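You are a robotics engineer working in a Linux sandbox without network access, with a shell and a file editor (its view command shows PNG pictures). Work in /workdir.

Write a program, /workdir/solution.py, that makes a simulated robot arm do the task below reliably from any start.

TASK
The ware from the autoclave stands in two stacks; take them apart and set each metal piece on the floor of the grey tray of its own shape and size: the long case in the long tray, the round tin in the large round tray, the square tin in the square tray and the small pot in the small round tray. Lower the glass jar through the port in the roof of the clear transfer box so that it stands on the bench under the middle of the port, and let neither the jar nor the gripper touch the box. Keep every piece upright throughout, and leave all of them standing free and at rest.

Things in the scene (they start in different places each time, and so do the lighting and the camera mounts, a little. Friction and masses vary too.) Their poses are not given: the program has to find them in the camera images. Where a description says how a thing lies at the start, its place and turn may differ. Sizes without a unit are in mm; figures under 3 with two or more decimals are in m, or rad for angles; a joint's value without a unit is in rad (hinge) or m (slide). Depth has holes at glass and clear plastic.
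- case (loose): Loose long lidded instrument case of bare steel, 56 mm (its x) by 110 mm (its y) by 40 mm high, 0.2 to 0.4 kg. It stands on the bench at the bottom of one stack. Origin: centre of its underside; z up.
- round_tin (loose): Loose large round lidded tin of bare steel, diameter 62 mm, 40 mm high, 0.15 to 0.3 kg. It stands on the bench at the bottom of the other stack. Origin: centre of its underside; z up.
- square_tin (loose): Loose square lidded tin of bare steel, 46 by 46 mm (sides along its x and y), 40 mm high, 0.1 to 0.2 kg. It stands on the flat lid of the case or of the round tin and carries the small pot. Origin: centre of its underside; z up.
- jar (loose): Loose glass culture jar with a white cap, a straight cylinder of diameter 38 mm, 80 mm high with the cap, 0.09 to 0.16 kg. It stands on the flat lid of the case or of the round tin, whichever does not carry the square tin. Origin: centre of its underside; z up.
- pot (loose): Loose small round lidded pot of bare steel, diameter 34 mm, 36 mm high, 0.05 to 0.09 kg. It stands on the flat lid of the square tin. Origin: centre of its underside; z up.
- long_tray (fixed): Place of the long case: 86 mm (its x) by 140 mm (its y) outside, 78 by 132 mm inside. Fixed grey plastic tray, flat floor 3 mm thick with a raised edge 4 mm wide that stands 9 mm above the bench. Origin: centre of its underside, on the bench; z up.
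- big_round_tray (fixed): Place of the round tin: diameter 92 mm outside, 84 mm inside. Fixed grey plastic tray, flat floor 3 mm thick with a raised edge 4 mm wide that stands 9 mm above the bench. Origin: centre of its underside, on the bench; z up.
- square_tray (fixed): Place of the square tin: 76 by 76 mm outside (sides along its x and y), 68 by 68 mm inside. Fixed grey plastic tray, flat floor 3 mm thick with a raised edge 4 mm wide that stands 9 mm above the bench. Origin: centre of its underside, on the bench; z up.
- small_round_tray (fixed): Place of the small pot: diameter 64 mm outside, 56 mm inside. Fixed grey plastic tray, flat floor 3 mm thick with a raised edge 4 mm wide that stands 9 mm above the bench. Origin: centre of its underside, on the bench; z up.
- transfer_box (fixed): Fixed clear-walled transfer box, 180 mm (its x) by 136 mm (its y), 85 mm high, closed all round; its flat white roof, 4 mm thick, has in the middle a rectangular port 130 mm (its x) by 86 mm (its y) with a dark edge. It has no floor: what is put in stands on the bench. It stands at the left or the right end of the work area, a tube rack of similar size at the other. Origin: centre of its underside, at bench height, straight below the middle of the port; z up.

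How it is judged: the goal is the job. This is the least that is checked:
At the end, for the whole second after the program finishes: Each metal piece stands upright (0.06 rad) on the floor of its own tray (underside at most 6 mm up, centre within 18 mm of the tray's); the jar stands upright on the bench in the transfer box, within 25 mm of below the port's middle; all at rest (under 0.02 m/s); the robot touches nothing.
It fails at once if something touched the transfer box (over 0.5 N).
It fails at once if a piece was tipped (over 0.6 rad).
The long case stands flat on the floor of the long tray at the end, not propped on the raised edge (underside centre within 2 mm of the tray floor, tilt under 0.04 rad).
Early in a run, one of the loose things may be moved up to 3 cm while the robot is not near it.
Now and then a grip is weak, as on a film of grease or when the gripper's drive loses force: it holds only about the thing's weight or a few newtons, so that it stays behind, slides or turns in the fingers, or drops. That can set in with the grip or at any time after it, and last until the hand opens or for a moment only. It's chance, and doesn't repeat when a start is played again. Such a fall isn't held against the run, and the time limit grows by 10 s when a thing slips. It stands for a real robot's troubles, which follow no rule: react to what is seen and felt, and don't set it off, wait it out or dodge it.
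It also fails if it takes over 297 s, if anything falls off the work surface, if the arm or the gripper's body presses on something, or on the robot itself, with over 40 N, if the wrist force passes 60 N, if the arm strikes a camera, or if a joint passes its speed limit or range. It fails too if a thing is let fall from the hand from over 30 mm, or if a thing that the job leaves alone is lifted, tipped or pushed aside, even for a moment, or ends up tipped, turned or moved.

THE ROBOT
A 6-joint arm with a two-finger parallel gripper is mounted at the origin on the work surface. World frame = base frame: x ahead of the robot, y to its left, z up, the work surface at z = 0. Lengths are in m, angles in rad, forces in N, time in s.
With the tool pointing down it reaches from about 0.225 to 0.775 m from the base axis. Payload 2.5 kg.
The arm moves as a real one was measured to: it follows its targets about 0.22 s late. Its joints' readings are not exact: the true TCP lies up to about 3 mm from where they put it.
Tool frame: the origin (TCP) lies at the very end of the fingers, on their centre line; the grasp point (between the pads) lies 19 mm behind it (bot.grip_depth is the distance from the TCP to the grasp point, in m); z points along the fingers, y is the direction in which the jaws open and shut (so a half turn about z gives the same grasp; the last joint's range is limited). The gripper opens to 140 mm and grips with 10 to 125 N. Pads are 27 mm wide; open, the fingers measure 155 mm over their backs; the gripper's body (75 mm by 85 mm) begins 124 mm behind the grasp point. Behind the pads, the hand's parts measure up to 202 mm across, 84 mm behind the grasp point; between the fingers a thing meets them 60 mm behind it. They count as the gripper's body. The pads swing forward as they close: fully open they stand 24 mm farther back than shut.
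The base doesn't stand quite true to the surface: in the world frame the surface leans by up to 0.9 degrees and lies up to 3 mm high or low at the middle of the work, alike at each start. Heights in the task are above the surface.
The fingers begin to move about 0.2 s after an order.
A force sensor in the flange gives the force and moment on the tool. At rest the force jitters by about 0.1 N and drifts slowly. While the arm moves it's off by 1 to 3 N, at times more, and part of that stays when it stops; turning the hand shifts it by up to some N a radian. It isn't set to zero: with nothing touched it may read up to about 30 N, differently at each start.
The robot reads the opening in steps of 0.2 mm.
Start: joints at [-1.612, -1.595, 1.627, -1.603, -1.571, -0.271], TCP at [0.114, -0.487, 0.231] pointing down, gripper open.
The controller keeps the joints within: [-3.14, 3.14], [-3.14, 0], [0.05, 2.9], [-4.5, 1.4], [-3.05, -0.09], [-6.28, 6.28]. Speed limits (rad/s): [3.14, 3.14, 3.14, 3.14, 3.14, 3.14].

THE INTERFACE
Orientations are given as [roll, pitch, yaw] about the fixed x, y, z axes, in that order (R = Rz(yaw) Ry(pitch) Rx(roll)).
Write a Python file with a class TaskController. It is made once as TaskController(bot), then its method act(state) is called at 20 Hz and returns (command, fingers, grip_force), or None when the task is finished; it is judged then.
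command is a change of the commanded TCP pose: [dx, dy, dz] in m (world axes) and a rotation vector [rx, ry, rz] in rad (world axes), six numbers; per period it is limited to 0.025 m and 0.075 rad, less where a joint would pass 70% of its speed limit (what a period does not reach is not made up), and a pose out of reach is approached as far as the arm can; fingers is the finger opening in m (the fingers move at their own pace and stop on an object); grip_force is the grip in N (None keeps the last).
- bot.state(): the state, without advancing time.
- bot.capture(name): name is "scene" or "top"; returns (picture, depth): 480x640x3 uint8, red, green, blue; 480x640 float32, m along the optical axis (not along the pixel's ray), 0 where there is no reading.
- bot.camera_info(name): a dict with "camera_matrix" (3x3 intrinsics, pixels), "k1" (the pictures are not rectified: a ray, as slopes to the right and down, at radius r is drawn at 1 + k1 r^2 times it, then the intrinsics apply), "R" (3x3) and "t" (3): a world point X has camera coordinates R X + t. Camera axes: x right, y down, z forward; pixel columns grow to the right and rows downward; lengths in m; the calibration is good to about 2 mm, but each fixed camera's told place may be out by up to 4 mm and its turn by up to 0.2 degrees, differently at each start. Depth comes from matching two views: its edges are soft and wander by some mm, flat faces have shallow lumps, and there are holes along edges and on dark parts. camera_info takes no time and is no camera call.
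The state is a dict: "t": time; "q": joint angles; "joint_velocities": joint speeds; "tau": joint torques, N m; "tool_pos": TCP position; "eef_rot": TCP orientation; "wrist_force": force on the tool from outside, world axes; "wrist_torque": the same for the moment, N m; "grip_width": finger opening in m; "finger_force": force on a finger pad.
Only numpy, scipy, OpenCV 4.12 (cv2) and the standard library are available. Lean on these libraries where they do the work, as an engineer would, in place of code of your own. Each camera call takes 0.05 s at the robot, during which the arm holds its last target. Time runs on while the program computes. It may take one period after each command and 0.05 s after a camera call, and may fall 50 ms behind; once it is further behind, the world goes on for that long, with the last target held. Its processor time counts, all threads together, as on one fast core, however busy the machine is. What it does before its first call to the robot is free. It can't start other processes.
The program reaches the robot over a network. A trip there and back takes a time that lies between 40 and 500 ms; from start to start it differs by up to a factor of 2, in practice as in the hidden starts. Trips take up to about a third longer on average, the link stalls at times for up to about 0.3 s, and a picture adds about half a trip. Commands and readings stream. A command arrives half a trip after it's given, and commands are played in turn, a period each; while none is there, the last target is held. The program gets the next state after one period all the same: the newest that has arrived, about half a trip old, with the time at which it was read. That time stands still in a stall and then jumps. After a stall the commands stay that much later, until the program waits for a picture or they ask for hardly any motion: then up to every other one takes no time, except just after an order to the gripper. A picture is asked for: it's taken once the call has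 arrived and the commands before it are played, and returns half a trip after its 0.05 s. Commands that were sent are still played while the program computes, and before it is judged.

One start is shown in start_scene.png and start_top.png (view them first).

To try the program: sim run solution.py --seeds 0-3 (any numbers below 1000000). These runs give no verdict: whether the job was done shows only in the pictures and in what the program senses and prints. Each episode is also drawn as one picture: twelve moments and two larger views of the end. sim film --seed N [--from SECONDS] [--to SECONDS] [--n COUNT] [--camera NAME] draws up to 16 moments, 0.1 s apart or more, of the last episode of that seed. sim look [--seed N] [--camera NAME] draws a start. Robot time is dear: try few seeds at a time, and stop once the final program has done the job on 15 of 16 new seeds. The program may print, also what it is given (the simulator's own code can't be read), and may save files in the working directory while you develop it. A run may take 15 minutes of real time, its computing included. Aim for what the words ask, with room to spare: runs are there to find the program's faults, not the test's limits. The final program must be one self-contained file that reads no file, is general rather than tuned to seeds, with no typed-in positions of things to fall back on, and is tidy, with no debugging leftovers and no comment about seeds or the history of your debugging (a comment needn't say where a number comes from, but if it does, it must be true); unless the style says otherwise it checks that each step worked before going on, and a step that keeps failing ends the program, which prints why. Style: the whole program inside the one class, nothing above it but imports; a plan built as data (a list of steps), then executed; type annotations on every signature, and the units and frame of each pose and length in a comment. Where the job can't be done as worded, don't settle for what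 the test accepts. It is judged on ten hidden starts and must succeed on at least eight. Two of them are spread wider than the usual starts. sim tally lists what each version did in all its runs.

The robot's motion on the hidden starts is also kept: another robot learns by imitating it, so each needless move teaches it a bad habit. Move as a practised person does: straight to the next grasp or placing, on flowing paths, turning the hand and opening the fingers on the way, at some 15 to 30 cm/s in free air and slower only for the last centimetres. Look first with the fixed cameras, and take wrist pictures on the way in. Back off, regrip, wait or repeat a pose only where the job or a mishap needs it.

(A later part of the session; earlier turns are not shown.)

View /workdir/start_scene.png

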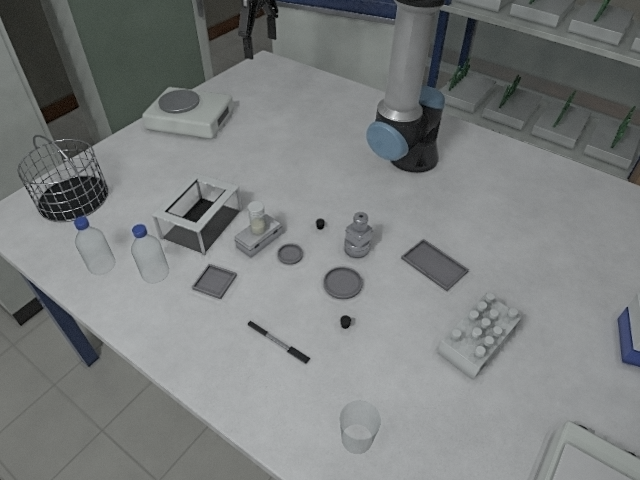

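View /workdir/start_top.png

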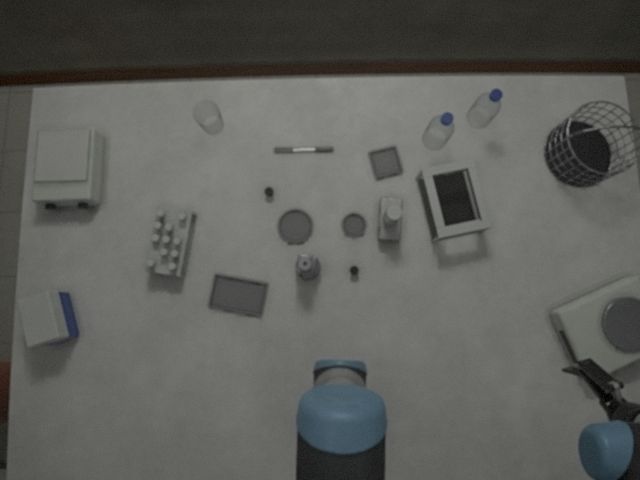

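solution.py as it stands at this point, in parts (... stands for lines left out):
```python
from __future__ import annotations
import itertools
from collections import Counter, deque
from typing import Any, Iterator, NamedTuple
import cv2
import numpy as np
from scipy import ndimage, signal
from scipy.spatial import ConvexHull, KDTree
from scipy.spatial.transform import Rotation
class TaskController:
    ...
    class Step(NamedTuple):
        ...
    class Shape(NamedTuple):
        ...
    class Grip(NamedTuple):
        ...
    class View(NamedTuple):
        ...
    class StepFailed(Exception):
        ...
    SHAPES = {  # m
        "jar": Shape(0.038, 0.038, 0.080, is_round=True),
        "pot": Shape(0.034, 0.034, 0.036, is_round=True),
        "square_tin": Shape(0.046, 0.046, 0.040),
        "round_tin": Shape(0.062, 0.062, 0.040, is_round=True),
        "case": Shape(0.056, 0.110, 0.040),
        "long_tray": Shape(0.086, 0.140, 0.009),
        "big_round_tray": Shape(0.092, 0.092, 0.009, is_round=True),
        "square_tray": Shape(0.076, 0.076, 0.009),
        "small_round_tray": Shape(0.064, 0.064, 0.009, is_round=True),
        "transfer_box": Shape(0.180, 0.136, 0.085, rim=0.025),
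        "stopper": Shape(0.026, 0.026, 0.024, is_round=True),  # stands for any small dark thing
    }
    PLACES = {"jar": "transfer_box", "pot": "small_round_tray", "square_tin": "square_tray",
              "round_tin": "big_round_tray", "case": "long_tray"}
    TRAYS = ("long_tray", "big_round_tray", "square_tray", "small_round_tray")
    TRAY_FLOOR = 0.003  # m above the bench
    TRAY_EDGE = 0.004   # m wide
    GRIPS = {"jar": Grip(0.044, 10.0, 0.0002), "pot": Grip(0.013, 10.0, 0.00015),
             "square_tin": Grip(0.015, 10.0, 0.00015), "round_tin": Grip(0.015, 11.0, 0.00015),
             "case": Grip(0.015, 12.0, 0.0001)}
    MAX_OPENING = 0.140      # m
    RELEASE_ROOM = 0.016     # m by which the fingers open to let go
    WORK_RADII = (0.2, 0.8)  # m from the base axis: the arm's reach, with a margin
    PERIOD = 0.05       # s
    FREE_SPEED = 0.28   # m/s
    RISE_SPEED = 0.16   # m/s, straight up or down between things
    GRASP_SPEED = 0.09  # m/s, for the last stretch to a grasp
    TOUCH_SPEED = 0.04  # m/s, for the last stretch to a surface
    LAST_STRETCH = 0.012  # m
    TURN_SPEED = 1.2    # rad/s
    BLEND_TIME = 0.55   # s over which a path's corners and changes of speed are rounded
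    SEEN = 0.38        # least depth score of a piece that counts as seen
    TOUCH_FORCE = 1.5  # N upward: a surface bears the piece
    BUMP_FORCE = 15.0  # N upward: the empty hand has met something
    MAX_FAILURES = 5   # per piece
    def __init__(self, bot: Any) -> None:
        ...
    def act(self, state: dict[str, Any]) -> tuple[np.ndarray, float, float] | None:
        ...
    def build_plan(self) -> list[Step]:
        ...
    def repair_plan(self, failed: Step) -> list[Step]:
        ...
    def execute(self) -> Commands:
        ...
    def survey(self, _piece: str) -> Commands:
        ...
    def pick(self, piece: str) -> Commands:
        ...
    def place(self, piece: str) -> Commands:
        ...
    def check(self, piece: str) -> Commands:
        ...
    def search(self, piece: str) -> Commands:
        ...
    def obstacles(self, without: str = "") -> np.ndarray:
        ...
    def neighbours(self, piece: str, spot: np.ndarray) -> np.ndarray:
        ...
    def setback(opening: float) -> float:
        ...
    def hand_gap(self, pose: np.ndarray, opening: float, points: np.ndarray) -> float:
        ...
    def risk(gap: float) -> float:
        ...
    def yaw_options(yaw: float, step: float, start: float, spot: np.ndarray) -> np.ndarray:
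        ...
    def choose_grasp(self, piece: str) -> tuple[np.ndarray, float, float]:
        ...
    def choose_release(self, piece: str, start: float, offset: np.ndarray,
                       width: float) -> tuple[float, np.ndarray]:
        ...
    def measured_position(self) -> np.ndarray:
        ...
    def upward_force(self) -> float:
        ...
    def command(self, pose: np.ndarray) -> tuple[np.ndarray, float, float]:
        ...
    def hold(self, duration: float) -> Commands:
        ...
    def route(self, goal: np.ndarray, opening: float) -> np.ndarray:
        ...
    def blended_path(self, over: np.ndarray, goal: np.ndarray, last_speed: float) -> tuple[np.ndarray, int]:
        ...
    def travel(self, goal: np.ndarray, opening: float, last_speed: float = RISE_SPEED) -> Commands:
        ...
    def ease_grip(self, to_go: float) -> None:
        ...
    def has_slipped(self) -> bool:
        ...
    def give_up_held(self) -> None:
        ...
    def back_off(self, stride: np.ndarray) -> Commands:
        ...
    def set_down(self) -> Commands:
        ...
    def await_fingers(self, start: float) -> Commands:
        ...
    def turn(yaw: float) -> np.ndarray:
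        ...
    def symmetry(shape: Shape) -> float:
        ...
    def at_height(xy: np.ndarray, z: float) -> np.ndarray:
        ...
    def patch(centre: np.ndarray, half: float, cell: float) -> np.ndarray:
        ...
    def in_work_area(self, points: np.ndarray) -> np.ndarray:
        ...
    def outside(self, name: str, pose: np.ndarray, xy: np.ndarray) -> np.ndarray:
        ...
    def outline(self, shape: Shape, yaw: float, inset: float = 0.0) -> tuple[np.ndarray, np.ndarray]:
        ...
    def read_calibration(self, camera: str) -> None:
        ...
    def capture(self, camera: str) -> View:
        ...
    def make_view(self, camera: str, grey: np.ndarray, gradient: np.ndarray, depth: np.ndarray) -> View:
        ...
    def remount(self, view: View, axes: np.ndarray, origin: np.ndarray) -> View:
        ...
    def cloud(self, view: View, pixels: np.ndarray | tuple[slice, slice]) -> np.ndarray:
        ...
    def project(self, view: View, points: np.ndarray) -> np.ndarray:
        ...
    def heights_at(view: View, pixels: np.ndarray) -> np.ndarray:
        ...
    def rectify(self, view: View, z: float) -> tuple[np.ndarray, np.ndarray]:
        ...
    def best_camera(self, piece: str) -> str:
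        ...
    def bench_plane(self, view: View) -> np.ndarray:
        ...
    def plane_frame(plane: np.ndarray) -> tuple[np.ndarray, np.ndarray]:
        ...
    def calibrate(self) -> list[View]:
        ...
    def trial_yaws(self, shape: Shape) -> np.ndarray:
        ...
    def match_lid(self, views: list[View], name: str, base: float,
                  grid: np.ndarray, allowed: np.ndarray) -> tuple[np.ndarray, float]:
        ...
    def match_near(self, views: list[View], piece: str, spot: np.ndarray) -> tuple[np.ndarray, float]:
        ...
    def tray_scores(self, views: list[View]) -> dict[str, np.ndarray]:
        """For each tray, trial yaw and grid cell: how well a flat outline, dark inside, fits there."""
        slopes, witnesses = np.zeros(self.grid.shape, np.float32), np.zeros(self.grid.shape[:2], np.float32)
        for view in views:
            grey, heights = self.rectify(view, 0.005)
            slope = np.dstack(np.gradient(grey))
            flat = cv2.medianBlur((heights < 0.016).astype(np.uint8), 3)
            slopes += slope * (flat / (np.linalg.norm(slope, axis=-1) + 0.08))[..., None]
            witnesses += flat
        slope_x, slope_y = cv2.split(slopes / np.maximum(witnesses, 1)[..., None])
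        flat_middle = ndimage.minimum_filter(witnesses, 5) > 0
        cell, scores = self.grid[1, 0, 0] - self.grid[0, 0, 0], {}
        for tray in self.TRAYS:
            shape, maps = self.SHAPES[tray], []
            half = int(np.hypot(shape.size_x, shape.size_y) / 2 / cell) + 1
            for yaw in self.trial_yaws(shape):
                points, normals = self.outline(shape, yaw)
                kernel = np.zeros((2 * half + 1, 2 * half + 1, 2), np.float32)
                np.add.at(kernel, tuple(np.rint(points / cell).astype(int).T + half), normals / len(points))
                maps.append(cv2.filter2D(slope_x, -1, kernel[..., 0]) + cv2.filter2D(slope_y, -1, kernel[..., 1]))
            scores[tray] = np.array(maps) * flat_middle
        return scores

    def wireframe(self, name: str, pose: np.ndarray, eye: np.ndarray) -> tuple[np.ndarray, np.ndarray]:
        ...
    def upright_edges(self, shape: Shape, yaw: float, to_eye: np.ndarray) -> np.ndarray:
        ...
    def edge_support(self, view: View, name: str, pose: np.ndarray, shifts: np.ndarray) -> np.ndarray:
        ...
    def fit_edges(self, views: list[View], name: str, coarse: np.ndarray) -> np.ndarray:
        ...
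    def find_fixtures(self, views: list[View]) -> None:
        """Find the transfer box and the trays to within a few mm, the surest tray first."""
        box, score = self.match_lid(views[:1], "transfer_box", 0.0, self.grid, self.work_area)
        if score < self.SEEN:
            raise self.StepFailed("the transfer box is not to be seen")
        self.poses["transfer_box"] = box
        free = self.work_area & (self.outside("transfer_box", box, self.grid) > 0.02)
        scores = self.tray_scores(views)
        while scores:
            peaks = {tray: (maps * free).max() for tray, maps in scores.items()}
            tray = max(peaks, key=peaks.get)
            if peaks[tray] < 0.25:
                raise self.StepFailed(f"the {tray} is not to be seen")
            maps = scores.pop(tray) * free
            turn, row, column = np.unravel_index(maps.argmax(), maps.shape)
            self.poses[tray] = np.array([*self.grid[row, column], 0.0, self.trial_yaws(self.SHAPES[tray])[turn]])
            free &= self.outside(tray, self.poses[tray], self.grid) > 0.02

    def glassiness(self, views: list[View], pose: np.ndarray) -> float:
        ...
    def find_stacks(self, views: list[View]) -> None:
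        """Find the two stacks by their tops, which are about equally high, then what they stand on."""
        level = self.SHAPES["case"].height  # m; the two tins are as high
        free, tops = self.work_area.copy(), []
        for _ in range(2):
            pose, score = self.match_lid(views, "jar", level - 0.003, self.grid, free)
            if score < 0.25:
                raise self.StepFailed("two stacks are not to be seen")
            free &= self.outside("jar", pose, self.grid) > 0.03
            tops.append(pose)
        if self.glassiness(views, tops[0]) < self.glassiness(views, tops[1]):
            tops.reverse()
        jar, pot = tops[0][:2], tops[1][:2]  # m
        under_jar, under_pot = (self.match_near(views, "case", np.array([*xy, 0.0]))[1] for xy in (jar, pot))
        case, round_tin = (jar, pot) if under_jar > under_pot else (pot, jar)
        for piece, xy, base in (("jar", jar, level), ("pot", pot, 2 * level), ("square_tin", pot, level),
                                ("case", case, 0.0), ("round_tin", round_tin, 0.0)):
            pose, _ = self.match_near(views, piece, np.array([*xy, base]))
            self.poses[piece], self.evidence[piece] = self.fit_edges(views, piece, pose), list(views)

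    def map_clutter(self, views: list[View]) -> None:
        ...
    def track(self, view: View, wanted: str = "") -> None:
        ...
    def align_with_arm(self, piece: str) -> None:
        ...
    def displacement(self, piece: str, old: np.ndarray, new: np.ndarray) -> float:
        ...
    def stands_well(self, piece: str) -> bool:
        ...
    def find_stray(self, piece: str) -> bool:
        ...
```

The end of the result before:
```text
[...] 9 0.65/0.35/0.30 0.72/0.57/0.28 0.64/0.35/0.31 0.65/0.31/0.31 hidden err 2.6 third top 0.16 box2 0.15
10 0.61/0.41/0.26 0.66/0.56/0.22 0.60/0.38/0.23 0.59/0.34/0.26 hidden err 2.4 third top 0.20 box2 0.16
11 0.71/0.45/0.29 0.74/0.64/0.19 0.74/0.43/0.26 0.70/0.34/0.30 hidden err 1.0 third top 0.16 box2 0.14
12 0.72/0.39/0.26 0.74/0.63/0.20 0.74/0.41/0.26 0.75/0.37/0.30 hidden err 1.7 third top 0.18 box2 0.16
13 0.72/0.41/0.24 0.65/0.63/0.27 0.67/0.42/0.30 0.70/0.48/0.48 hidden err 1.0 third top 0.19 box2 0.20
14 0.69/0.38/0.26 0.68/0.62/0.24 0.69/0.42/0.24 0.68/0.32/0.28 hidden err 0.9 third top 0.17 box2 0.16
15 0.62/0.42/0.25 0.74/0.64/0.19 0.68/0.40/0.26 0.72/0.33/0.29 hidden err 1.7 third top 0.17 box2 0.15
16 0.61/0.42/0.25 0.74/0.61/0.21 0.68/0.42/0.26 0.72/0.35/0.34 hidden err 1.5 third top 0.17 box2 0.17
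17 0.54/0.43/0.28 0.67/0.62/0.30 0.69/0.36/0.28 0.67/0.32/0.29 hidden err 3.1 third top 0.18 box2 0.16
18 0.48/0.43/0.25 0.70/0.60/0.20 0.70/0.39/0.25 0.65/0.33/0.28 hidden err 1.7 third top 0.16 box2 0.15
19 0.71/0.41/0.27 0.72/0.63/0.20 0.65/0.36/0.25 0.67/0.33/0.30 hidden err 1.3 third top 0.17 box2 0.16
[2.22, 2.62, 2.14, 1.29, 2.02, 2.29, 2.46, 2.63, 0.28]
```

```bash
cd /workdir; export OMP_NUM_THREADS=1 OPENBLAS_NUM_THREADS=1; python3 - <<'E'
s=open('solution.py').read()
def rep(a,b,n=1):
    global s
    assert s.count(a)==n,a
    s=s.replace(a,b)
rep('''            scores[tray] = np.array(maps) * flat_middle
''','''            handicap = 0.85 if shape.is_round else 1.0  # a circle fits a square fairly well too
            scores[tray] = np.array(maps) * flat_middle * handicap
''')
rep('peaks[tray] < 0.25','peaks[tray] < 0.35')
rep('if score < 0.25:','if score < 0.28:')
open('solution.py','w').write(s)
E
python3 t8.py | cut -c1-100; python3 - <<'E'
import ast
src=open('/workdir/solution.py').read(); t=ast.parse(src)
print([type(n).__name__ for n in t.body])
for n in ast.walk(t):
    if isinstance(n,ast.Lambda): print('lambda',n.lineno)
    if isinstance(n,ast.FunctionDef):
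        if n.returns is None or any(a.annotation is None for a in n.args.args if a.arg!='self'): print('unannotated',n.name)
        if src.count(n.name)<2: print('unused',n.name)
print(len(src.splitlines()),[(i+1,len(l)) for i,l in enumerate(src.splitlines()) if len(l)>115])
E
```

```bash
cd /workdir; sed -n 1,470p solution.py
```

```text
0 0.66/0.39/0.34 0.61/0.53/0.23 0.70/0.43/0.29 0.60/0.27/0.27 hidden err 1.2 third top 0.21 box2 0.1
1 0.75/0.40/0.30 0.62/0.54/0.23 0.68/0.43/0.33 0.59/0.30/0.30 hidden err 2.2 third top 0.18 box2 0.1
2 0.70/0.40/0.31 0.64/0.54/0.25 0.70/0.44/0.32 0.62/0.35/0.35 hidden err 2.4 third top 0.22 box2 0.1
3 0.69/0.39/0.32 0.66/0.52/0.23 0.67/0.47/0.30 0.63/0.28/0.28 hidden err 2.5 third top 0.25 box2 0.1
4 0.70/0.39/0.27 0.63/0.53/0.21 0.73/0.43/0.31 0.51/0.28/0.24 hidden err 3.5 third top 0.22 box2 0.1
5 0.57/0.39/0.36 0.59/0.52/0.32 0.68/0.39/0.39 0.57/0.28/0.25 hidden err 1.5 third top 0.20 box2 0.1
6 0.75/0.40/0.34 0.64/0.52/0.21 0.69/0.45/0.26 0.62/0.34/0.25 hidden err 1.3 third top 0.21 box2 0.1
7 0.67/0.39/0.31 0.60/0.51/0.16 0.71/0.38/0.27 0.58/0.27/0.26 hidden err 2.5 third top 0.16 box2 0.1
8 0.65/0.39/0.28 0.62/0.50/0.20 0.68/0.37/0.27 0.52/0.28/0.27 hidden err 1.6 third top 0.21 box2 0.1
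9 0.65/0.35/0.30 0.61/0.48/0.24 0.64/0.35/0.31 0.55/0.27/0.27 hidden err 2.6 third top 0.16 box2 0.1
10 0.61/0.41/0.26 0.56/0.47/0.19 0.60/0.38/0.23 0.50/0.29/0.22 hidden err 2.4 third top 0.20 box2 0.
11 0.71/0.45/0.29 0.63/0.54/0.16 0.74/0.43/0.26 0.59/0.29/0.26 hidden err 1.0 third top 0.16 box2 0.
12 0.72/0.39/0.26 0.63/0.53/0.17 0.74/0.41/0.26 0.64/0.31/0.26 hidden err 1.7 third top 0.18 box2 0.
13 0.72/0.41/0.24 0.55/0.53/0.23 0.67/0.42/0.30 0.59/0.41/0.41 hidden err 1.0 third top 0.19 box2 0.
14 0.69/0.38/0.26 0.58/0.53/0.21 0.69/0.42/0.24 0.58/0.27/0.24 hidden err 0.9 third top 0.17 box2 0.
15 0.62/0.42/0.25 0.63/0.54/0.16 0.68/0.40/0.26 0.61/0.28/0.25 hidden err 1.7 third top 0.17 box2 0.
16 0.61/0.42/0.25 0.63/0.52/0.18 0.68/0.42/0.26 0.61/0.29/0.29 hidden err 1.5 third top 0.17 box2 0.
17 0.54/0.43/0.28 0.57/0.53/0.25 0.69/0.36/0.28 0.57/0.27/0.24 hidden err 3.1 third top 0.18 box2 0.
18 0.48/0.43/0.25 0.59/0.51/0.17 0.70/0.39/0.25 0.55/0.28/0.24 hidden err 1.7 third top 0.16 box2 0.
19 0.71/0.41/0.27 0.61/0.53/0.17 0.65/0.36/0.25 0.57/0.28/0.26 hidden err 1.3 third top 0.17 box2 0.
[2.22, 2.62, 2.14, 1.29, 2.02, 2.29, 2.46, 2.63, 0.28]
['ImportFrom', 'Import', 'ImportFrom', 'ImportFrom', 'Import', 'Import', 'ImportFrom', 'ImportFrom', 'ImportFrom', 'ClassDef']
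unused __init__
926 []
```

```text
from __future__ import annotations

import itertools
from collections import Counter, deque
from typing import Any, Iterator, NamedTuple

import cv2
import numpy as np
from scipy import ndimage, signal
from scipy.spatial import ConvexHull, KDTree
from scipy.spatial.transform import Rotation


class TaskController:
    """Takes two stacks of ware apart: the metal pieces into their trays, the jar into the box.

    Units are m, rad, s and N. Unless a comment says otherwise, positions are in the bench frame:
    the world frame leaned and lifted so that the bench top is z = 0. A pose is [x, y, z, yaw].
    A thing's pose is that of the centre of its underside. The hand's pose is that of the TCP,
    fingers pointing down, with the jaws closing along the pose's y axis.

    Things are found roughly in depth, then exactly by fitting their outlines to the edges in the
    pictures. The plan is a list of steps; each is a generator of one command per control period.
    """

    class Step(NamedTuple):
        """One entry of the plan: the name of a step method, and the piece that it is for."""
        action: str
        piece: str = ""

    class Shape(NamedTuple):
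        """An upright prism; lengths in m, in its own frame."""
        size_x: float
        size_y: float
        height: float
        is_round: bool = False
        rim: float = 0.0  # width of the roof around the port

    class Grip(NamedTuple):
        """How a piece is held."""
        height: float  # m, of the fingertips above its underside
        force: float   # N
        ease: float    # m by which the fingers give way for setting it down

    class View(NamedTuple):
        """One picture, with its camera's pose in the bench frame."""
        camera: str
        rotation: np.ndarray  # bench axes to camera axes
        eye: np.ndarray       # camera centre, m, bench frame
        grey: np.ndarray      # log brightness
        gradient: np.ndarray  # of the log brightness, per pixel, along columns and rows
        depth: np.ndarray     # m along the optical axis; NaN in holes
        heights: np.ndarray   # m above the bench of what each pixel shows; NaN in holes

    class StepFailed(Exception):
        """A step did not have the result that it should have."""

    Commands = Iterator[tuple[np.ndarray, float, float]]

    SHAPES = {  # m
        "jar": Shape(0.038, 0.038, 0.080, is_round=True),
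        "pot": Shape(0.034, 0.034, 0.036, is_round=True),
        "square_tin": Shape(0.046, 0.046, 0.040),
        "round_tin": Shape(0.062, 0.062, 0.040, is_round=True),
        "case": Shape(0.056, 0.110, 0.040),
        "long_tray": Shape(0.086, 0.140, 0.009),
        "big_round_tray": Shape(0.092, 0.092, 0.009, is_round=True),
        "square_tray": Shape(0.076, 0.076, 0.009),
        "small_round_tray": Shape(0.064, 0.064, 0.009, is_round=True),
        "transfer_box": Shape(0.180, 0.136, 0.085, rim=0.025),
        "stopper": Shape(0.026, 0.026, 0.024, is_round=True),  # stands for any small dark thing
    }
    PLACES = {"jar": "transfer_box", "pot": "small_round_tray", "square_tin": "square_tray",
              "round_tin": "big_round_tray", "case": "long_tray"}
    TRAYS = ("long_tray", "big_round_tray", "square_tray", "small_round_tray")
    TRAY_FLOOR = 0.003  # m above the bench
    TRAY_EDGE = 0.004   # m wide

    GRIPS = {"jar": Grip(0.044, 10.0, 0.0002), "pot": Grip(0.013, 10.0, 0.00015),
             "square_tin": Grip(0.015, 10.0, 0.00015), "round_tin": Grip(0.015, 11.0, 0.00015),
             "case": Grip(0.015, 12.0, 0.0001)}
    MAX_OPENING = 0.140      # m
    RELEASE_ROOM = 0.016     # m by which the fingers open to let go
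    WORK_RADII = (0.2, 0.8)  # m from the base axis: the arm's reach, with a margin

    PERIOD = 0.05       # s
    FREE_SPEED = 0.28   # m/s
    RISE_SPEED = 0.16   # m/s, straight up or down between things
    GRASP_SPEED = 0.09  # m/s, for the last stretch to a grasp
    TOUCH_SPEED = 0.04  # m/s, for the last stretch to a surface
    LAST_STRETCH = 0.012  # m
    TURN_SPEED = 1.2    # rad/s
    BLEND_TIME = 0.55   # s over which a path's corners and changes of speed are rounded

    SEEN = 0.38        # least depth score of a piece that counts as seen
    TOUCH_FORCE = 1.5  # N upward: a surface bears the piece
    BUMP_FORCE = 15.0  # N upward: the empty hand has met something
    MAX_FAILURES = 5   # per piece

    def __init__(self, bot: Any) -> None:
        self.bot = bot
        self.state: dict[str, Any] = {}
        self.plan = deque([self.Step("survey")])
        self.script = self.execute()

        xs, ys = np.arange(0.1, 0.88, 0.005), np.arange(-0.8, 0.8, 0.005)
        self.grid = np.stack(np.meshgrid(xs, ys, indexing="ij"), axis=-1)  # bench points, m
        self.work_area = self.in_work_area(self.grid)

        self.lenses: dict[str, tuple[np.ndarray, float]] = {}       # intrinsics (pixels) and distortion
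        self.rays: dict[str, np.ndarray] = {}                       # per pixel, camera frame, z = 1
        self.mounts: dict[str, tuple[np.ndarray, np.ndarray]] = {}  # rotation and eye, as in View
        self.bench_axes, self.bench_origin = np.eye(3), np.zeros(3)  # world frame, m
        self.origin_doubt = np.eye(2) * 0.003 ** 2                  # covariance of its x and y, m^2
        self.releases: dict[str, np.ndarray] = {}  # hand pose, bench frame, where a piece was let go

        self.poses: dict[str, np.ndarray] = {}  # bench frame, of every thing that is not in the hand
        self.evidence: dict[str, list[TaskController.View]] = {}  # views of a piece where it stands now
        self.located = ""                       # the piece that the latest look fixed for its grasp
        self.placed: set[str] = set()           # pieces let go at their places
        self.confirmed: set[str] = set()        # pieces seen to stand well at their places
        self.clutter = np.zeros((0, 3))         # top points of what is to be left alone, m, bench frame

        self.hand = np.zeros(4)                   # commanded pose, bench frame
        self.hand_rotation = Rotation.identity()  # commanded orientation, world frame
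        self.opening = self.MAX_OPENING           # commanded, m
        self.force = self.GRIPS["jar"].force      # commanded, N
        self.held = ""                            # the piece in the hand
        self.held_offset = np.zeros(4)            # its pose less the hand's, m and rad
        self.held_width = 0.0                     # m, the opening read when it was gripped
        self.free_forces: deque[float] = deque(maxlen=15)  # N, upward wrist force read in free air

    def act(self, state: dict[str, Any]) -> tuple[np.ndarray, float, float] | None:
        """Give this period's command, or None once the plan has ended."""
        self.state = state
        return next(self.script, None)

    # ---------------------------------------------------------------- the plan

    def build_plan(self) -> list[Step]:
        """Highest pieces first, so that the fingers have room; within a level, the shortest way."""
        orders = [(*tops, "square_tin", *bases) for tops in itertools.permutations(("jar", "pot"))
                  for bases in itertools.permutations(("case", "round_tin"))]
        lengths = []  # m
        for order in orders:
            stops = [self.poses[name] for piece in order for name in (piece, self.PLACES[piece])]
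            lengths.append(np.linalg.norm(np.diff([self.hand, *stops], axis=0)[:, :2], axis=1).sum())
        order = orders[int(np.argmin(lengths))]
        return ([self.Step(action, piece) for piece in order for action in ("pick", "place")]
                + [self.Step("check", piece) for piece in reversed(order)])

    def repair_plan(self, failed: Step) -> list[Step]:
        """The steps that make up for a failed one."""
        actions = {"pick": ["search", "pick"], "place": ["search", "pick", "place"],
                   "check": ["search", "pick", "place", "check"]}.get(failed.action, [failed.action])
        return [self.Step(action, failed.piece) for action in actions]

    def execute(self) -> Commands:
        """Work through the plan, repairing failed steps, until it is done or a step keeps failing."""
        failures: Counter[str] = Counter()
        while self.plan:
            step = self.plan.popleft()
            if step.piece in self.confirmed:
                continue
            try:
                yield from getattr(self, step.action)(step.piece)
            except self.StepFailed as reason:
                label = f"{step.action} {step.piece}".strip()
                print(f"{self.state['t']:.1f} s: '{label}' failed: {reason}.")
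                failures[step.piece] += 1
                if failures[step.piece] >= self.MAX_FAILURES:
                    print(f"Giving up, as '{label}' keeps failing: {reason}.")
                    return
                self.plan.extendleft(reversed(self.repair_plan(step)))
        print(f"{self.state['t']:.1f} s: every piece has been seen standing at its place.")

    # ---------------------------------------------------------------- the steps

    def survey(self, _piece: str) -> Commands:
        """Find everything with both cameras and lay out the plan."""
        views = self.calibrate()
        self.find_stacks(views)
        self.map_clutter(views)
        self.hand = np.array([*self.measured_position(), self.state["eef_rot"][2]])
        self.hand_rotation = Rotation.from_euler("xyz", self.state["eef_rot"])
        self.plan.extend(self.build_plan())
        yield self.command(self.hand)

    def pick(self, piece: str) -> Commands:
        """Go to a piece and grip it, with a look on the way in unless it is known to be there."""
        grasp, opening, width = self.choose_grasp(piece)
        if self.located != piece:  # also for the first piece, which may be moved after the survey
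            top = self.poses[piece][2] + self.SHAPES[piece].height  # m
            yield from self.travel(np.array([*grasp[:2], top + 0.07, grasp[3]]), opening)
            for camera in ("scene", "scene", "top"):  # a piece found moved takes a second picture
                self.track(self.capture(camera), piece)
                if self.located == piece:
                    break
            else:
                raise self.StepFailed("it is not to be seen where it was")
            grasp, opening, width = self.choose_grasp(piece)
        yield from self.travel(grasp, opening, self.GRASP_SPEED)

        self.located = ""
        self.opening, self.force = width - 0.012, self.GRIPS[piece].force
        yield from self.await_fingers(opening)
        self.held_width, squeeze = self.state["grip_width"], self.state["finger_force"]
        if not -0.004 < self.held_width - width < 0.0025 or squeeze < 0.3 * self.force:
            self.opening = opening
            yield from self.await_fingers(self.held_width)
            raise self.StepFailed(f"the fingers closed to {self.held_width * 1000:.0f} mm with {squeeze:.0f} N")
        self.held, self.held_offset = piece, self.poses.pop(piece) - self.hand
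        self.evidence[piece] = []
        self.placed.discard(piece)
        self.releases.pop(piece, None)

    def place(self, piece: str) -> Commands:
        """Carry the held piece to its place and let go; the pause there gives a look at the next."""
        _, goal = self.choose_release(piece, self.hand[3], self.held_offset, self.held_width)
        press = np.array([0.0, 0.0, 0.0004, 0.0])  # m past the height at which it should touch
        yield from self.travel(goal - press, self.opening, self.TOUCH_SPEED)
        upcoming = self.plan[0].piece if self.plan[0].action == "pick" else ""
        view = self.capture(self.best_camera(upcoming))
        yield from self.set_down()

        self.opening = min(self.held_width + self.RELEASE_ROOM, self.MAX_OPENING)
        yield from self.hold(0.25)  # s until the fingers have moved
        self.track(view, upcoming)
        self.poses[piece], self.held = goal + self.held_offset, ""
        self.placed.add(piece)
        self.releases[piece] = self.hand.copy()

    def check(self, piece: str) -> Commands:
        """Lift the hand clear and see that a piece stands well at its place."""
        clear = 0.15  # m
        if self.hand[2] < clear - 0.01:
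            yield from self.travel(np.array([*self.hand[:2], clear, self.hand[3]]), self.opening)
        for camera in ("scene", "top"):
            self.track(self.capture(camera))
            if piece in self.confirmed:
                return
        raise self.StepFailed("it is not seen to stand well at its place")

    def search(self, piece: str) -> Commands:
        """Find a piece that was missed, left behind or dropped; move the arm aside if it hides it."""
        if not self.find_stray(piece):
            bearing = np.arctan2(*self.poses[piece][1::-1])  # rad, about the base axis
            aside = self.turn(bearing - np.copysign(0.6, bearing)) @ [0.38, 0.0]  # m
            yield from self.travel(np.array([*aside, 0.22, self.hand[3]]), self.opening)
            if not self.find_stray(piece):
                raise self.StepFailed("it is nowhere to be seen upright")
        self.located = piece
        if self.stands_well(piece):
            self.placed.add(piece)
            self.confirmed.add(piece)

    # ---------------------------------------------------------------- choosing grasps

    def obstacles(self, without: str = "") -> np.ndarray:
        """Points (m) along the tops of all that stands on the bench, save one named thing."""
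        points = [self.clutter]
        for name, pose in self.poses.items():
            if name != without:
                shape = self.SHAPES[name]
                for inset in {0.0, shape.rim}:
                    edge = self.outline(shape, pose[3], inset)[0] + pose[:2]
                    points.append(self.at_height(edge, pose[2] + shape.height))
        return np.vstack(points)

    def neighbours(self, piece: str, spot: np.ndarray) -> np.ndarray:
        """The obstacle points (m) that the hand could meet with a piece that stands at spot (m)."""
        points = self.obstacles(without=piece)
        near = np.linalg.norm(points[:, :2] - spot[:2], axis=1) < 0.16
        return points[near & (points[:, 2] > spot[2] + 0.011)]

    @staticmethod
    def setback(opening: float) -> float:
        """How far (m) the fingertips stand behind the TCP at an opening (m): they swing on links."""
        return 0.1 * (1 - np.sqrt(1 - (opening / 0.2 - 0.05) ** 2))

    def hand_gap(self, pose: np.ndarray, opening: float, points: np.ndarray) -> float:
        """The least gap (m) between the hand, at a pose and an opening (m), and obstacle points (m)."""
        local = abs((points[:, :2] - pose[:2]) @ self.turn(pose[3]))  # m, hand axes
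        up = points[:, 2] - pose[2] - self.setback(opening)           # m above the fingertips
        half_x = np.interp(up, [0.055, 0.075, 0.12, 0.135], [0.0135, 0.02, 0.02, 0.043])
        half_y = opening / 2 + np.interp(up, [0.03, 0.062, 0.11], [0.0075, 0.034, 0.045])
        return float(np.max([local[:, 0] - half_x, local[:, 1] - half_y, -up], axis=0).min(initial=1.0))

    @staticmethod
    def risk(gap: float) -> float:
        """The cost of passing a thing at a gap (m), as the extra turning (rad) that is as bad."""
        return float(np.exp((0.014 - gap) / 0.003))

    @staticmethod
    def yaw_options(yaw: float, step: float, start: float, spot: np.ndarray) -> np.ndarray:
        """The hand yaws (rad) nearest to start that equal yaw up to multiples of step.

        Only those count that keep the last joint well within its range at the bench point spot (m).
        """
        bearing = np.arctan2(spot[1], spot[0])
        options = np.arange(bearing - 5.0 + (yaw - bearing + 5.0) % step, bearing + 5.0, step)
        return options[np.argsort(abs(options - start))[:min(round(2 * np.pi / step), 13)]]

    def choose_grasp(self, piece: str) -> tuple[np.ndarray, float, float]:
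        """The hand pose, opening (m) and expected width (m) of a safe grasp with little turning."""
        shape, pose, start = self.SHAPES[piece], self.poses[piece], self.hand[3]
        if shape.is_round:
            sides = [(yaw, shape.size_x) for yaw in self.yaw_options(start, np.pi / 12, start, pose)]
        else:
            sides = [(yaw, width) for turn, width in ((np.pi / 2, shape.size_x), (0.0, shape.size_y))
                     for yaw in self.yaw_options(pose[3] + turn, np.pi, start, pose)]
        points, costs, grasps = self.neighbours(piece, pose), [], []
        for yaw, width in sides:
            usual = np.array([*pose[:2], pose[2] + self.GRIPS[piece].height - self.setback(width), yaw])
            cost = (abs(yaw - start) + 50 * (width - shape.size_x)
                    + self.choose_release(piece, yaw, pose - usual, width)[0])
            for room, lift in itertools.product((0.02, 0.015, 0.011), (0.0, 0.013)):  # m
                grasp, opening = usual + [0.0, 0.0, lift, 0.0], min(width + 2 * room, self.MAX_OPENING)
                grasps.append((grasp, opening, width))
                costs.append(cost + 400 * lift + self.risk((opening - width) / 2)
                             + self.risk(self.hand_gap(grasp, opening, points)))
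        grasp, opening, width = grasps[int(np.argmin(costs))]
        if self.hand_gap(grasp, opening, points) < -0.003:
            raise self.StepFailed("there is no room for the fingers")
        return grasp, opening, width

    def choose_release(self, piece: str, start: float, offset: np.ndarray,
                       width: float) -> tuple[float, np.ndarray]:
        """The cost and hand pose of the best way to set a piece down at its place.

        The hand comes with yaw start (rad), closed to width (m); offset is the piece's pose less its own.
        """
        shape, place = self.SHAPES[piece], self.poses[self.PLACES[piece]]
        if piece == "jar":  # the jaws open along the port
            floor, yaws = 0.0, self.yaw_options(place[3] + np.pi / 2, np.pi, start, place)
        elif shape.is_round:
            floor, yaws = self.TRAY_FLOOR, self.yaw_options(start, np.pi / 6, start, place)
        else:
            floor = self.TRAY_FLOOR
            yaws = self.yaw_options(place[3] - offset[3], self.symmetry(shape), start, place)
        points = self.neighbours(piece, place)
        goals = [np.array([*place[:2], floor - offset[2], yaw]) for yaw in yaws]
        costs = [abs(goal[3] - start) + self.risk(self.hand_gap(goal, width + self.RELEASE_ROOM, points))
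                 for goal in goals]
        return min(costs), goals[int(np.argmin(costs))]

    # ---------------------------------------------------------------- moving

    def measured_position(self) -> np.ndarray:
        """Where the joints put the TCP (m, bench frame)."""
        return self.bench_axes.T @ (np.asarray(self.state["tool_pos"]) - self.bench_origin)

    def upward_force(self) -> float:
        """The upward force (N) on the hand beyond what was lately read in free air."""
        return float(self.state["wrist_force"][2] - np.median(self.free_forces))

    def command(self, pose: np.ndarray) -> tuple[np.ndarray, float, float]:
        """The command (m and rad, world axes) that takes the hand to a pose, with the finger order."""
        rotation = Rotation.from_matrix(self.bench_axes) * Rotation.from_euler("xyz", [np.pi, 0.0, pose[3]])
        shift, twist = self.bench_axes @ (pose - self.hand)[:3], rotation * self.hand_rotation.inv()
        self.hand, self.hand_rotation = pose.copy(), rotation
        return np.r_[shift, twist.as_rotvec()], self.opening, self.force

    def hold(self, duration: float) -> Commands:
        """Keep the hand where it is for a duration (s)."""
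        for _ in range(round(duration / self.PERIOD)):
            yield self.command(self.hand)

    def route(self, goal: np.ndarray, opening: float) -> np.ndarray:
        """Hand poses from above where it is to above goal: a taut line over all that is in the way."""
        share = np.linspace(0, 1, int(np.linalg.norm((goal - self.hand)[:2]) / 0.01) + 3)
        poses = self.hand + np.outer(share, goal - self.hand)
        radius = np.linalg.norm(poses[:, :2], axis=1)  # m; the line bows out around the base
        poses[:, :2] *= np.maximum(1, min(0.32, radius[0], radius[-1]) / radius)[:, None]

        reach, hang = max(opening, self.opening) / 2 + 0.01, 0.03  # m kept free around and below the TCP
        if self.held:  # it may slide down until it hangs by its top
            shape = self.SHAPES[self.held]
            reach = np.hypot(shape.size_x, 0 if shape.is_round else shape.size_y) / 2 + 0.01
            hang = shape.height + 0.015
        points = self.obstacles()
        points = points[KDTree(poses[:, :2]).query(points[:, :2], distance_upper_bound=0.2)[0] < 0.2]
        gap = np.linalg.norm(poses[:, None, :2] - points[:, :2], axis=-1) - reach  # m
        under_fingers, under_links = gap < 0.03, gap < 0.07
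        needed = np.select([under_fingers, under_links], [points[:, 2] + hang, points[:, 2] - 0.015])
        lowest = needed.max(axis=1, initial=hang + 0.01)  # m, of the TCP
        if self.held:  # if it stays behind, the fingers are off it before they move sideways
            lowest[0] += 0.018
        else:  # the fingers come straight down around the next piece
            lowest[-1] += 0.01
        lowest[[0, -1]] = np.maximum(lowest[[0, -1]], [self.hand[2], goal[2]])
        corners = ConvexHull(np.vstack([np.c_[share, lowest], [[0, -1], [1, -1]]])).vertices
        corners = np.sort(corners[corners < len(share)])
        poses[:, 2] = np.interp(share, share[corners], lowest[corners])
        return poses

    def blended_path(self, over: np.ndarray, goal: np.ndarray, last_speed: float) -> tuple[np.ndarray, int]:
        """One hand pose per period: up, along the poses over, and down to goal, with corners rounded.

        The last stretch goes at last_speed (m/s). Also gives the index at which the rise is over.
        """
        last = goal + [0.0, 0.0, min(self.LAST_STRETCH, over[-1, 2] - goal[2]), 0.0]
        corners = np.vstack([self.hand, over, last, goal])
        legs = np.diff(corners, axis=0)
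        speeds = np.r_[self.RISE_SPEED, np.full(len(over) - 1, self.FREE_SPEED), self.RISE_SPEED, last_speed]
        durations = np.maximum(np.linalg.norm(legs[:, :3], axis=1) / speeds, abs(legs[:, 3]) / self.TURN_SPEED)
        times = np.r_[0, np.cumsum(durations)]
        margin = self.BLEND_TIME / 2 - self.PERIOD
        clock = np.arange(-margin, times[-1] + margin, self.PERIOD)
        path = np.column_stack([np.interp(clock, times, column) for column in corners.T])
        window = signal.windows.hann(round(self.BLEND_TIME / self.PERIOD) + 2)[1:-1]
        path = ndimage.convolve1d(path, window / window.sum(), axis=0, mode="nearest")
        path[-1] = goal
        return path, int(np.searchsorted(clock, times[1]))

    def travel(self, goal: np.ndarray, opening: float, last_speed: float = RISE_SPEED) -> Commands:
        """Move to the hand pose goal, set the opening (m) on the way, and watch for slips and bumps."""
        path, risen = self.blended_path(self.route(goal, opening), goal, last_speed)
        stride = np.zeros(4)  # m and rad per period
        for index, pose in enumerate(path):
            if self.held:
                self.ease_grip(float(np.linalg.norm((goal - pose)[:3])))
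            elif index == risen:
                self.opening = opening
            self.free_forces.append(self.state["wrist_force"][2])
            if self.has_slipped():
                self.give_up_held()
                yield from self.back_off(stride)
                raise self.StepFailed("it slipped from the fingers")
            if not self.held and stride[2] < 0 and self.upward_force() > self.BUMP_FORCE:
                yield from self.back_off(stride)
                raise self.StepFailed("the fingers came down on something")
            stride = pose - self.hand
            yield self.command(pose)

    def ease_grip(self, to_go: float) -> None:
        """Once the held piece could touch down, with to_go (m) left, just hold the fingers at its width.

        Fingers that keep squeezing bite harder when the piece is pushed up. Held at a width they bite
        less, so a piece that has slid down and meets its place early slides back without much force.
        """
        grip = self.GRIPS[self.held]
        if self.opening < self.held_width and self.state["finger_force"] > 0.9 * grip.force:  # still firm
            self.held_width = self.state["grip_width"]
            if to_go < self.SHAPES[self.held].height - grip.height + 0.02:
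                self.opening = self.held_width + grip.ease

    def has_slipped(self) -> bool:
        """Whether the fingers feel nothing, or have closed too far, where they should hold a piece."""
        return bool(self.held) and (self.state["finger_force"] < 0.02
                                    or self.state["grip_width"] < self.held_width - 0.004)

    def give_up_held(self) -> None:
        """Open the fingers; until it is found, keep clear of the lost piece where it was last held."""
        self.poses[self.held] = np.array([*self.measured_position(), self.hand[3]]) + self.held_offset
        self.opening = min(self.held_width + self.RELEASE_ROOM, self.MAX_OPENING)
        self.held = ""
        self.confirmed.clear()  # it may have hit one of the others

    def back_off(self, stride: np.ndarray) -> Commands:
        """Come to rest from a stride (m and rad per period); if it led down, turn upward at once."""
        rise = 0.04 if stride[2] < 0 else 0.0  # m
        fade, swell = np.linspace(0.8, 0.0, 8) ** 2, signal.windows.hann(10)[1:-1]
        onward = np.array([*stride[:2], max(stride[2], 0.0), stride[3]])
        for slowing, rising in zip(fade, swell / swell.sum()):
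            yield self.command(self.hand + slowing * onward + [0.0, 0.0, rising * rise, 0.0])

    def set_down(self) -> Commands:
        """Make sure that the surface bears the held piece, lowering it up to 3 mm more if need be."""
        for lowering in (0.0, 0.0015, 0.0015):  # m
```

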